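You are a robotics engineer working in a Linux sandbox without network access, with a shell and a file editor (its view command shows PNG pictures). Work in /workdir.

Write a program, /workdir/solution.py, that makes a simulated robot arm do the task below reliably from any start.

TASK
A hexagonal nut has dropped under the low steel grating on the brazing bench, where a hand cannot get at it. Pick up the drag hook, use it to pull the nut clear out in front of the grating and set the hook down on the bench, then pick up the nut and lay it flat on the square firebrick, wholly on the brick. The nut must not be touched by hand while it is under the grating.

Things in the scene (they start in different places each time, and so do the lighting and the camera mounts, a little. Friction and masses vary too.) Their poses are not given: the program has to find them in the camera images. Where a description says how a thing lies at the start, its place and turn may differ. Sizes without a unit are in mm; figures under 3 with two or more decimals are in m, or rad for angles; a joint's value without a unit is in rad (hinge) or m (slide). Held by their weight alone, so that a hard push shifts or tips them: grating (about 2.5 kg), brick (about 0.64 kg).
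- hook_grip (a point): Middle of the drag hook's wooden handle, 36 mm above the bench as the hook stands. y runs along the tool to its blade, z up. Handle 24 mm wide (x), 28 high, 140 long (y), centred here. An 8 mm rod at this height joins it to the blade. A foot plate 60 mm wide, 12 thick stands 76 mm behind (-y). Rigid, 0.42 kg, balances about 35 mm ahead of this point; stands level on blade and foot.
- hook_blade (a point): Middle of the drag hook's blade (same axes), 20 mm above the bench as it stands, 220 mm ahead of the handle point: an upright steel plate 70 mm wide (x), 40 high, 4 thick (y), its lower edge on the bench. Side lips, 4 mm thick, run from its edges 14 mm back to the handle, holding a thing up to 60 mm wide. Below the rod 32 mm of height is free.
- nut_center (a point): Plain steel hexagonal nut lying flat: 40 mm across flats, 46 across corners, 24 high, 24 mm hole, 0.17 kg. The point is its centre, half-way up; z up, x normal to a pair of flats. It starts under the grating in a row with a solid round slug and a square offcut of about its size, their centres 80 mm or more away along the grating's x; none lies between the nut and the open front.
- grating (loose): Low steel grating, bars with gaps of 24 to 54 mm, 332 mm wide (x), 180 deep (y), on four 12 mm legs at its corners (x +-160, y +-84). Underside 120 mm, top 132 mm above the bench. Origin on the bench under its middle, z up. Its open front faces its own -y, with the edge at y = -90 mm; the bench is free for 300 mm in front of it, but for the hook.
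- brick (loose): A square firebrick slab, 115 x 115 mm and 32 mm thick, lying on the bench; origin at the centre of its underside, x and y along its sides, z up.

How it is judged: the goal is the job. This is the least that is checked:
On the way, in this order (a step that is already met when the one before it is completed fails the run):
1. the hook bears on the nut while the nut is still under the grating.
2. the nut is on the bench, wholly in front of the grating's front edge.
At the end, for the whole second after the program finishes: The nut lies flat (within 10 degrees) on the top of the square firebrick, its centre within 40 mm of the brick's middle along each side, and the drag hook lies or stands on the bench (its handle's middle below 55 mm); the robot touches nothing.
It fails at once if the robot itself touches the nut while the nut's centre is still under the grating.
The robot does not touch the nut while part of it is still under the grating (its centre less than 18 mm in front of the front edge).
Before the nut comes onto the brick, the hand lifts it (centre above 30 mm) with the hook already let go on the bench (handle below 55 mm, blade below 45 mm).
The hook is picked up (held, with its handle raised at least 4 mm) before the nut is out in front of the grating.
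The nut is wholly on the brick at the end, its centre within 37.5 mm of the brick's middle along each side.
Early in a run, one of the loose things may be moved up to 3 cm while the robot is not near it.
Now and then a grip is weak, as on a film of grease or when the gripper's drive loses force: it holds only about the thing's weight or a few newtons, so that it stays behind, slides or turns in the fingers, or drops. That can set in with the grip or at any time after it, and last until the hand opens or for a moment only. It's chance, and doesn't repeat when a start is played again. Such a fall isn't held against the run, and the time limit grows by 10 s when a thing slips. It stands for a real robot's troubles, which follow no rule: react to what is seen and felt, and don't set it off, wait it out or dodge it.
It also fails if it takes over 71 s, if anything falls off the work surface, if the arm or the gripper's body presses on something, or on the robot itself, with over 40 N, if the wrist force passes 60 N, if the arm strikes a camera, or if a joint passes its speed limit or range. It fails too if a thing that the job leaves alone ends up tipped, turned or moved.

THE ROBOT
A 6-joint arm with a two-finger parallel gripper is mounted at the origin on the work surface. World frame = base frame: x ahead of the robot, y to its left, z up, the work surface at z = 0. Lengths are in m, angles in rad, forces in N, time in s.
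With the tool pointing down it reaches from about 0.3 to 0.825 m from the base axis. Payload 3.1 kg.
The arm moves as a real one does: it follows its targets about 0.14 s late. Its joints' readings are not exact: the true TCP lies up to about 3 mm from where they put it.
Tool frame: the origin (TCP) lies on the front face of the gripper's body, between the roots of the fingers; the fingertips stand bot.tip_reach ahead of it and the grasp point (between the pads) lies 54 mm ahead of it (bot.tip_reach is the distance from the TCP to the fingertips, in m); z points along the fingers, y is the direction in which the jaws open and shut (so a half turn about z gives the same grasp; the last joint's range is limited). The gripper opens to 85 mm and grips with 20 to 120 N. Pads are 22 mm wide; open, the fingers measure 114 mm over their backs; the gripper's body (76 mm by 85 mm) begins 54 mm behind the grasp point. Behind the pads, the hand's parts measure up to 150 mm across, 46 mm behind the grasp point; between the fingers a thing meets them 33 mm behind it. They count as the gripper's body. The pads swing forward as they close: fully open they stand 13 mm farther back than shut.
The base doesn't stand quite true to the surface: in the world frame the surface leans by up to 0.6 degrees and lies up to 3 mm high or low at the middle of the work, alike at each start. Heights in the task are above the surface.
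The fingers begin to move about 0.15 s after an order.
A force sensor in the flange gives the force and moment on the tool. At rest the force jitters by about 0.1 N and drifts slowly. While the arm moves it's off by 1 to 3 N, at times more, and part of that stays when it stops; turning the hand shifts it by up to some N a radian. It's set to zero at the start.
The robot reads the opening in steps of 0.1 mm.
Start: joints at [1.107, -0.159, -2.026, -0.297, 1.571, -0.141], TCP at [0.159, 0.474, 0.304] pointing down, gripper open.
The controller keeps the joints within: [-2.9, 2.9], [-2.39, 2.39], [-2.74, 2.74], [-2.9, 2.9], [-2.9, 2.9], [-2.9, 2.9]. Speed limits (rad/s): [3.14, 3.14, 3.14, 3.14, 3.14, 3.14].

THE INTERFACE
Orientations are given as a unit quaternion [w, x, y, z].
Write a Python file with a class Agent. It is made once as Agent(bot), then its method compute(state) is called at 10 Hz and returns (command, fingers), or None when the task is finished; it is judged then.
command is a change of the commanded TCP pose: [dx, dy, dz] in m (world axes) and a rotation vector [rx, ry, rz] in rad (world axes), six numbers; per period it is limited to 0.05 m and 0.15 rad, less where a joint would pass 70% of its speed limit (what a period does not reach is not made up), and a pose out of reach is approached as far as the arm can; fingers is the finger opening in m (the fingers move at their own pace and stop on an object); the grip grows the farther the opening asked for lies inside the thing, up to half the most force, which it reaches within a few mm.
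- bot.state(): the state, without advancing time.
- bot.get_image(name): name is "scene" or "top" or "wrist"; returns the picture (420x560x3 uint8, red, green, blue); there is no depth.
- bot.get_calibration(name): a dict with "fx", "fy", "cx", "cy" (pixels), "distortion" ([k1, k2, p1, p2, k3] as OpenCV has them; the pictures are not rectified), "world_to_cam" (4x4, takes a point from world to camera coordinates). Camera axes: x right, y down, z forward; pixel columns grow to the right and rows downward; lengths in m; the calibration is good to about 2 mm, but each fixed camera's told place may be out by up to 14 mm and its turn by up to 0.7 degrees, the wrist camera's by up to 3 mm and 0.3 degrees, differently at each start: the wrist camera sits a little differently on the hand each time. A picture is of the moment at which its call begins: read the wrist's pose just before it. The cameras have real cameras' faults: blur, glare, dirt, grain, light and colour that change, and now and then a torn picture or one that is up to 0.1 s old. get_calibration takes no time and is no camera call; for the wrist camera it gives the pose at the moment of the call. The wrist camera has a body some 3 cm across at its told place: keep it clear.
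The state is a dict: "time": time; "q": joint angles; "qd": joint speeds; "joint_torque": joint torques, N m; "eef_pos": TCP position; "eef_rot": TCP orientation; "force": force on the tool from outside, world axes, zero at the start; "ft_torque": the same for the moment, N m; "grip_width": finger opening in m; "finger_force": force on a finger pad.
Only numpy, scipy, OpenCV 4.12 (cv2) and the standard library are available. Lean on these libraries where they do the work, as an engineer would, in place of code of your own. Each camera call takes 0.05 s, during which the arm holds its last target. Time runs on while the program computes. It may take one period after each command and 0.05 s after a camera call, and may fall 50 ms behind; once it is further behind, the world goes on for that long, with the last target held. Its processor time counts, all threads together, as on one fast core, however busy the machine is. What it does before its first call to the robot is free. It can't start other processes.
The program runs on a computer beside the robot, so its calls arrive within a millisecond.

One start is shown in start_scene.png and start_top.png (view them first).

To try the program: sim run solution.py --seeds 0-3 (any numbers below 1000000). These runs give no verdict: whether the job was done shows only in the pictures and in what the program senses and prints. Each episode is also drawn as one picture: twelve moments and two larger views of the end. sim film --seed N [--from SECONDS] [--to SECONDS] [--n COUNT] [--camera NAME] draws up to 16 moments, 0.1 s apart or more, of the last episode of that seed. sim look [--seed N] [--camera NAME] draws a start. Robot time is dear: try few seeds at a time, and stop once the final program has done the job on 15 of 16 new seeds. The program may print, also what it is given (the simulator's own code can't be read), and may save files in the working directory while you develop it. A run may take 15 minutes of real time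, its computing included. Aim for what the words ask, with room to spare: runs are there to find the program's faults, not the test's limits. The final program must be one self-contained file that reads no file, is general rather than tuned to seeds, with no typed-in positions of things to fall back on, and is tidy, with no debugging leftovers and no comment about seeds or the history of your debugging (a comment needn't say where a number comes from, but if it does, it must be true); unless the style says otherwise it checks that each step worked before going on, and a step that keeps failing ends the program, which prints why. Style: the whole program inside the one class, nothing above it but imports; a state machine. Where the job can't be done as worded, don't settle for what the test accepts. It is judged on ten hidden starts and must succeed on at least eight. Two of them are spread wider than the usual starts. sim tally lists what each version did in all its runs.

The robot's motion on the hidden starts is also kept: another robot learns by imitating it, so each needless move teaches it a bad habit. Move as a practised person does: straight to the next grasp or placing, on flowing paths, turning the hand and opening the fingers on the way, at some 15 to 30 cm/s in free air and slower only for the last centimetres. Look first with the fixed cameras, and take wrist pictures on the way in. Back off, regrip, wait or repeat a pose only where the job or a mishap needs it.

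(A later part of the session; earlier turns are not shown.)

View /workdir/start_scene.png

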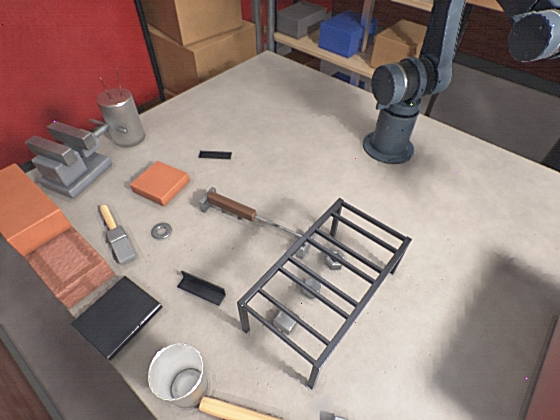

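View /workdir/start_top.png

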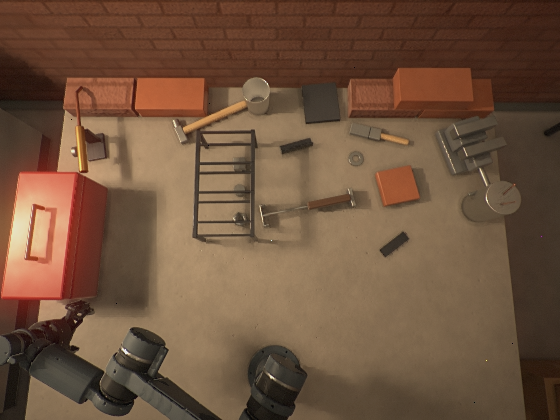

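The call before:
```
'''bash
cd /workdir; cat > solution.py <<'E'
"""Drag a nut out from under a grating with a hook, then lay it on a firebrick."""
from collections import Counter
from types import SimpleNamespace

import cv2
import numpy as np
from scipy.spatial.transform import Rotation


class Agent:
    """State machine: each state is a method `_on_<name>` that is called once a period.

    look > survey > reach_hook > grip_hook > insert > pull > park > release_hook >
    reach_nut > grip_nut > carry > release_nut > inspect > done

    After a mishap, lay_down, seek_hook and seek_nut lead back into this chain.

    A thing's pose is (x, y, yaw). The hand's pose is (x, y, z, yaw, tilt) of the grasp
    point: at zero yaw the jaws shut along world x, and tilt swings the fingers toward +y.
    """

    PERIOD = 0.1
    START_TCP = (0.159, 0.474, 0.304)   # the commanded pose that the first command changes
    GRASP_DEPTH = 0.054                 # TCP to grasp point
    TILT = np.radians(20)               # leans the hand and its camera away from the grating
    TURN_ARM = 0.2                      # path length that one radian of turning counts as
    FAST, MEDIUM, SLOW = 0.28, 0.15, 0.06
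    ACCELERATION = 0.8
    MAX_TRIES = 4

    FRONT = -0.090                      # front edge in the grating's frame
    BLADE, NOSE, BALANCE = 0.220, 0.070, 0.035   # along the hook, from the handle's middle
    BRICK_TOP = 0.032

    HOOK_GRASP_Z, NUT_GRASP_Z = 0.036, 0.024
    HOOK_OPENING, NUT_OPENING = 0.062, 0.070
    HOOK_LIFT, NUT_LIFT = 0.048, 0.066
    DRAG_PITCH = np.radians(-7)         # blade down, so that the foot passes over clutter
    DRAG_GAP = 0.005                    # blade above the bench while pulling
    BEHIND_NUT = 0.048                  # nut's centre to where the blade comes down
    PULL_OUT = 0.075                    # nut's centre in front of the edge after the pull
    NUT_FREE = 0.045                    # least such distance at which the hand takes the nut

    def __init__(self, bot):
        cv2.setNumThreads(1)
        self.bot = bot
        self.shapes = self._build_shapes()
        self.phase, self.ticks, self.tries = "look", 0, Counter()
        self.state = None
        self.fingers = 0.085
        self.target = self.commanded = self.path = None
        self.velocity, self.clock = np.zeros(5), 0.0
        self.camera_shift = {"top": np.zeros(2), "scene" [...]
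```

View /workdir/pics/a.png

```text
0 True 0.73 0.085 [488.5 190.8  -2.7] [ 475.1 -169.1    0.8] [ 596.  -397.2    2.7] [ 87.8 -20.2] 0.43/0.31
1 True 0.70 0.086 [562.5 206.6   4.2] [684.2 -93.4  16.6] [ 525.3 -384.5   80.1] [ -1.8 -31.1] 0.51/0.39
2 True 0.67 0.065 [540.6 354.2  -3.4] [ 502.4 -179.   341.4] [ 409.2 -371.5    6. ] [  2.2 -18.8] 0.42/0.21
3 True 0.50 0.060 [573.9 282.6   1.3] [582.8 -69.1 352.2] [ 634.4 -327.9   13.7] [ 87.8 -20.3] 0.53/0.31
4 True 0.62 0.073 [451.  331.8   2.4] [622.7 -51.1 351.2] [ 407.7 -362.3    8.2] [-92.6 -11.2] 0.73/0.22
5 True 0.61 0.056 [531.1 369.6  -3.3] [495.7 -66.3   9.8] [ 529.3 -399.6    6.1] [-3.8 -6.2] 0.59/0.20
6 True 0.49 0.061 [439.8 285.5   7.2] [ 500.6 -221.9   15.8] [ 416.8 -399.2   79.2] [-86.2 -36.8] 0.65/0.19
7 True 0.54 0.061 [516.2 298.1  -3.8] [560.5 -55.4 341.6] [ 566.9 -367.1    0.4] [ 86.3 -24.8] 0.51/0.33
8 True 0.54 0.068 [538.9 273.6   4. ] [ 526.1 -142.6   20. ] [ 475.8 -376.6   73.1] [ -3.7 -22.3] 0.43/0.19
9 True 0.58 0.079 [500.1 293.5   3.5] [477.8 -43.9  14. ] [ 464.3 -393.3   13.2] [-87.8  -8.8] 0.56/0.39
10 True 0.64 0.080 [530.5 274.1   2. ] [575.2 -43.8  11. ] [ 605.9 -359.8   77.4] [ 92.2 -35.2] 0.58/0.33
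11 True 0.65 0.082 [514.  225.9  -6.3] [ 515.5 -238.7  345.6] [ 432.3 -457.3    3.5] [ 92.2 -28.7] 0.47/0.19
12 True 0.64 0.081 [566.6 330.   -4.9] [662.1 -44.5  22.2] [ 609.9 -226.1   74. ] [-89.2 -31. ] 0.54/0.38
13 True 0.66 0.080 [487.1 289.9  -3.7] [ 487.  -108.5   17.7] [ 545.  -336.3   16.7] [-93.7  -8.3] 0.65/0.27
14 True 0.51 0.082 [566.9 291.5   5.1] [ 660.2 -123.4  358. ] [ 501.3 -285.6   74. ] [  0.7 -18.9] 0.62/0.24
15 True 0.67 0.080 [525.1 298.5  -7. ] [ 515.3 -107.4   -2.9] [ 458.1 -364.4    9.8] [ 0.2 -7.2] 0.75/0.29
3.91 [490.7   7.7 206.6   0.1  21.8] [ 494.6 -145.4    1.3] 0.23 None q6 -1.88 yaw-az -0.01
4.06 [489.9 -14.1 197.6   0.2  22.1] [ 488.  -158.    -0.4] 0.26 None q6 -1.93 yaw-az 0.03
4.21 [488.1 -38.1 187.   -0.1  22.5] [ 493.3 -154.6    4.6] 0.72 None q6 -1.98 yaw-az 0.08
4.36 [486.9 -60.7 176.1  -0.2  22.7] [ 493.  -156.6    4.6] 0.82 None q6 -2.02 yaw-az 0.12
4.51 [485.1 -80.7 163.8  -0.1  22.7] [ 492.8 -157.6    4.5] 0.83 None q6 -2.07 yaw-az 0.16
4.66 [483.9 -98.9 151.5   0.   22.8] [ 488.9 -163.     0.6] 0.80 None q6 -2.10 yaw-az 0.20
4.81 [ 483.3 -115.3  139.2    0.1   22.7] [ 488.5 -158.5    0.2] 0.80 None q6 -2.13 yaw-az 0.24
4.96 [ 483.5 -129.6  126.9   -0.    22.6] [ 488.4 -158.8    0.3] 0.69 None q6 -2.16 yaw-az 0.26
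5.11 [ 483.2 -137.5  112.5   -0.2   22.6] [ 488.5 -158.9    0.2] 0.71 None q6 -2.17 yaw-az 0.27
5.26 [ 482.7 -136.8   97.4   -0.    22.7] [ 488.5 -158.8    0.3] 0.72 None q6 -2.17 yaw-az 0.28
5.41 [ 481.7 -136.1   86.4    0.    22.8] [ 488.5 -158.9    0.2] 0.74 None q6 -2.17 yaw-az 0.28
5.96 [ 481.2 -135.7   80.7    0.    22.8] [ 488.5 -159.     0.3] 0.72 None q6 -2.17 yaw-az 0.27
6.71 [ 489.9 -125.3   45.9    1.2   22.7] [ 488.5 -159.3    0.3] 0.78 None q6 -2.16 yaw-az 0.27
6.86 [ 491.2 -123.9   43.6    1.3   22.7] [ 488.4 -159.2    0.1] 0.80 None q6 -2.16 yaw-az 0.27
7.01 [ 491.5 -123.6   43.5    1.3   22.7] [ 488.5 -159.3    0.1] 0.78 None q6 -2.16 yaw-az 0.27
7.16 [ 491.5 -123.5   43.5    1.3   22.8] [ 488.5 -159.3    0.1] 0.78 None q6 -2.16 yaw-az 0.27
7.31 [ 491.5 -123.5   43.5    1.3   22.8] [ 488.5 -159.3    0.3] 0.79 None q6 -2.16 yaw-az 0.27
7.46 [ 491.5 -123.7   43.5    1.1   22.8] [ 492.  -159.     0.2] 0.72 None q6 -2.16 yaw-az 0.27
7.61 [ 491.7 -123.8   43.7    1.1   22.8] [ 489.2 -158.9   -2.8] 0.75 [351.6 214.1] q6 -2.16 yaw-az 0.27
7.76 [ 491.7 -123.8   43.7    1.1   22.8] [ 489.2 -158.9   -2.9] 0.75 [351.6 214.1] q6 -2.16 yaw-az 0.27
7.91 [ 491.7 -123.8   43.7    1.1   22.8] [ 489.2 -158.8   -2.8] 0.75 [351.6 214. ] q6 -2.16 yaw-az 0.27
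8.06 [ 491.7 -123.8   43.7    1.1   22.8] [ 489.2 -158.9   -2.8] 0.75 [351.5 214.4] q6 -2.16 yaw-az 0.27
9.21 [ 490.8 -124.5   90.7    1.1   22.8] [ 490.8 -152.     0.4] 0.66 [352.  214.1] q6 -2.16 yaw-az 0.27
10.16 [ 492.2 -125.1   73.1    1.2   15.9] [ 493.1 -158.6   -0.2] 0.65 [352.3 212.6] q6 -2.10 yaw-az 0.27
11.31 [ 491.7 -124.8   59.9    1.    16. ] [ 493.  -158.9    0.2] 0.71 [353.5 214. ] q6 -2.10 yaw-az 0.27
[28.  -7.3  2.2  1.3 22. ]
3.85 [548.5 132.5 210.9 -19.1  22.8] [ 426.4 -216.8  329.4] 0.00 None q6 -1.24 yaw-az -0.57
4.00 [545.8 109.1 204.6 -19.1  22.8] [ 426.4 -216.8  329.4] 0.00 None q6 -1.29 yaw-az -0.53
4.15 [543.   87.2 198.4 -18.9  22.8] [ 426.4 -216.8  329.4] 0.00 None q6 -1.34 yaw-az -0.49
4.30 [540.5  63.3 192.1 -18.9  22.8] [ 529.8 -125.   344.5] 0.03 None q6 -1.39 yaw-az -0.45
4.45 [538.1  39.6 186.1 -18.8  22.8] [ 523.6 -122.9  340. ] 0.16 None q6 -1.45 yaw-az -0.40
4.60 [536.   12.9 181.8 -19.1  22.8] [ 520.1 -132.4  340.9] 0.24 None q6 -1.50 yaw-az -0.36
4.75 [533.5 -11.6 176.6 -19.1  22.7] [ 511.8 -156.3  341.5] 0.24 None q6 -1.55 yaw-az -0.31
4.90 [529.6 -33.4 168.  -18.9  22.8] [ 519.8 -133.8  340.8] 0.26 None q6 -1.60 yaw-az -0.27
5.05 [526.  -56.2 159.7 -18.9  22.8] [ 513.  -152.1  341. ] 0.28 None q6 -1.65 yaw-az -0.22
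5.20 [524.2 -81.2 153.8 -19.   22.9] [ 501.5 -186.4  341.2] 0.56 None q6 -1.69 yaw-az -0.18
5.35 [ 522.4 -104.5  147.2  -19.1   22.9] [ 499.  -193.8  341.2] 0.62 None q6 -1.74 yaw-az -0.14
5.50 [ 520.7 -125.1  138.9  -19.1   22.9] [ 499.1 -193.8  341. ] 0.59 None q6 -1.78 yaw-az -0.10
5.65 [ 518.4 -142.2  127.6  -19.1   22.9] [ 499.  -195.   341.4] 0.45 None q6 -1.81 yaw-az -0.07
5.80 [ 518.1 -155.2  115.4  -19.3   22.8] [ 499.1 -194.8  341.5] 0.42 None q6 -1.83 yaw-az -0.05
5.95 [ 520.5 -158.   103.7  -19.2   22.7] [ 499.  -195.3  341.4] 0.42 None q6 -1.83 yaw-az -0.04
6.10 [ 519.3 -157.    90.2  -19.1   22.8] [ 499.4 -194.3  341.4] 0.62 None q6 -1.83 yaw-az -0.04
6.65 [ 518.2 -156.3   80.8  -19.1   22.8] [ 499.2 -195.1  341.5] 0.66 None q6 -1.83 yaw-az -0.04
7.40 [ 512.1 -160.4   45.6  -19.    22.8] [ 499.2 -195.3  341.7] 0.62 None q6 -1.85 yaw-az -0.03
7.55 [ 511.7 -162.1   43.8  -19.2   22.8] [ 498.9 -195.7  341.7] 0.61 None q6 -1.85 yaw-az -0.03
7.70 [ 511.7 -162.3   43.7  -19.2   22.8] [ 499.  -195.7  341.7] 0.61 None q6 -1.85 yaw-az -0.03
7.85 [ 511.7 -162.3   43.7  -19.2   22.8] [ 499.  -195.6  341.7] 0.61 None q6 -1.85 yaw-az -0.03
8.00 [ 511.6 -162.3   43.6  -19.2   22.8] [ 499.  -195.6  341.7] 0.61 None q6 -1.85 yaw-az -0.03
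8.15 [ 511.6 -162.3   43.6  -19.2   22.8] [ 499.6 -194.9  341. ] 0.48 None q6 -1.85 yaw-az -0.03
8.30 [ 511.8 -162.5   43.8  -19.    22.8] [ 505.2 -196.7  345.4] 0.57 [359.3 209.5] q6 -1.85 yaw-az -0.02
8.45 [ 511.8 -162.5   43.8  -19.    22.8] [ 505.2 -196.7  345.4] 0.57 [359.2 209.5] q6 -1.85 yaw-az -0.02
8.60 [ 511.8 -162.5   43.8  -19.1   22.8] [ 500.5 -195.3  341.5] 0.57 [359.1 209.1] q6 -1.85 yaw-az -0.03
8.75 [ 511.8 -162.5   43.8  -19.1   22.8] [ 505.2 -196.7  345.4] 0.57 [359.2 209.9] q6 -1.85 yaw-az -0.03
9.90 [ 511.1 -161.6   90.5  -19.1   22.7] [ 502.2 -188.6  341. ] 0.56 [359.4 210.7] q6 -1.85 yaw-az -0.03
10.85 [ 512.5 -161.8   72.6  -19.1   15.9] [ 498.7 -190.6  336.9] 0.63 [359.3 200.7] q6 -1.79 yaw-az -0.03
12.00 [ 512.  -161.4   59.6  -19.1   16. ] [ 506.5 -194.6  345.2] 0.63 [359.1 203. ] q6 -1.79 yaw-az -0.03
[ 29.2  -9.5   2.2 -19.   22. ]
```

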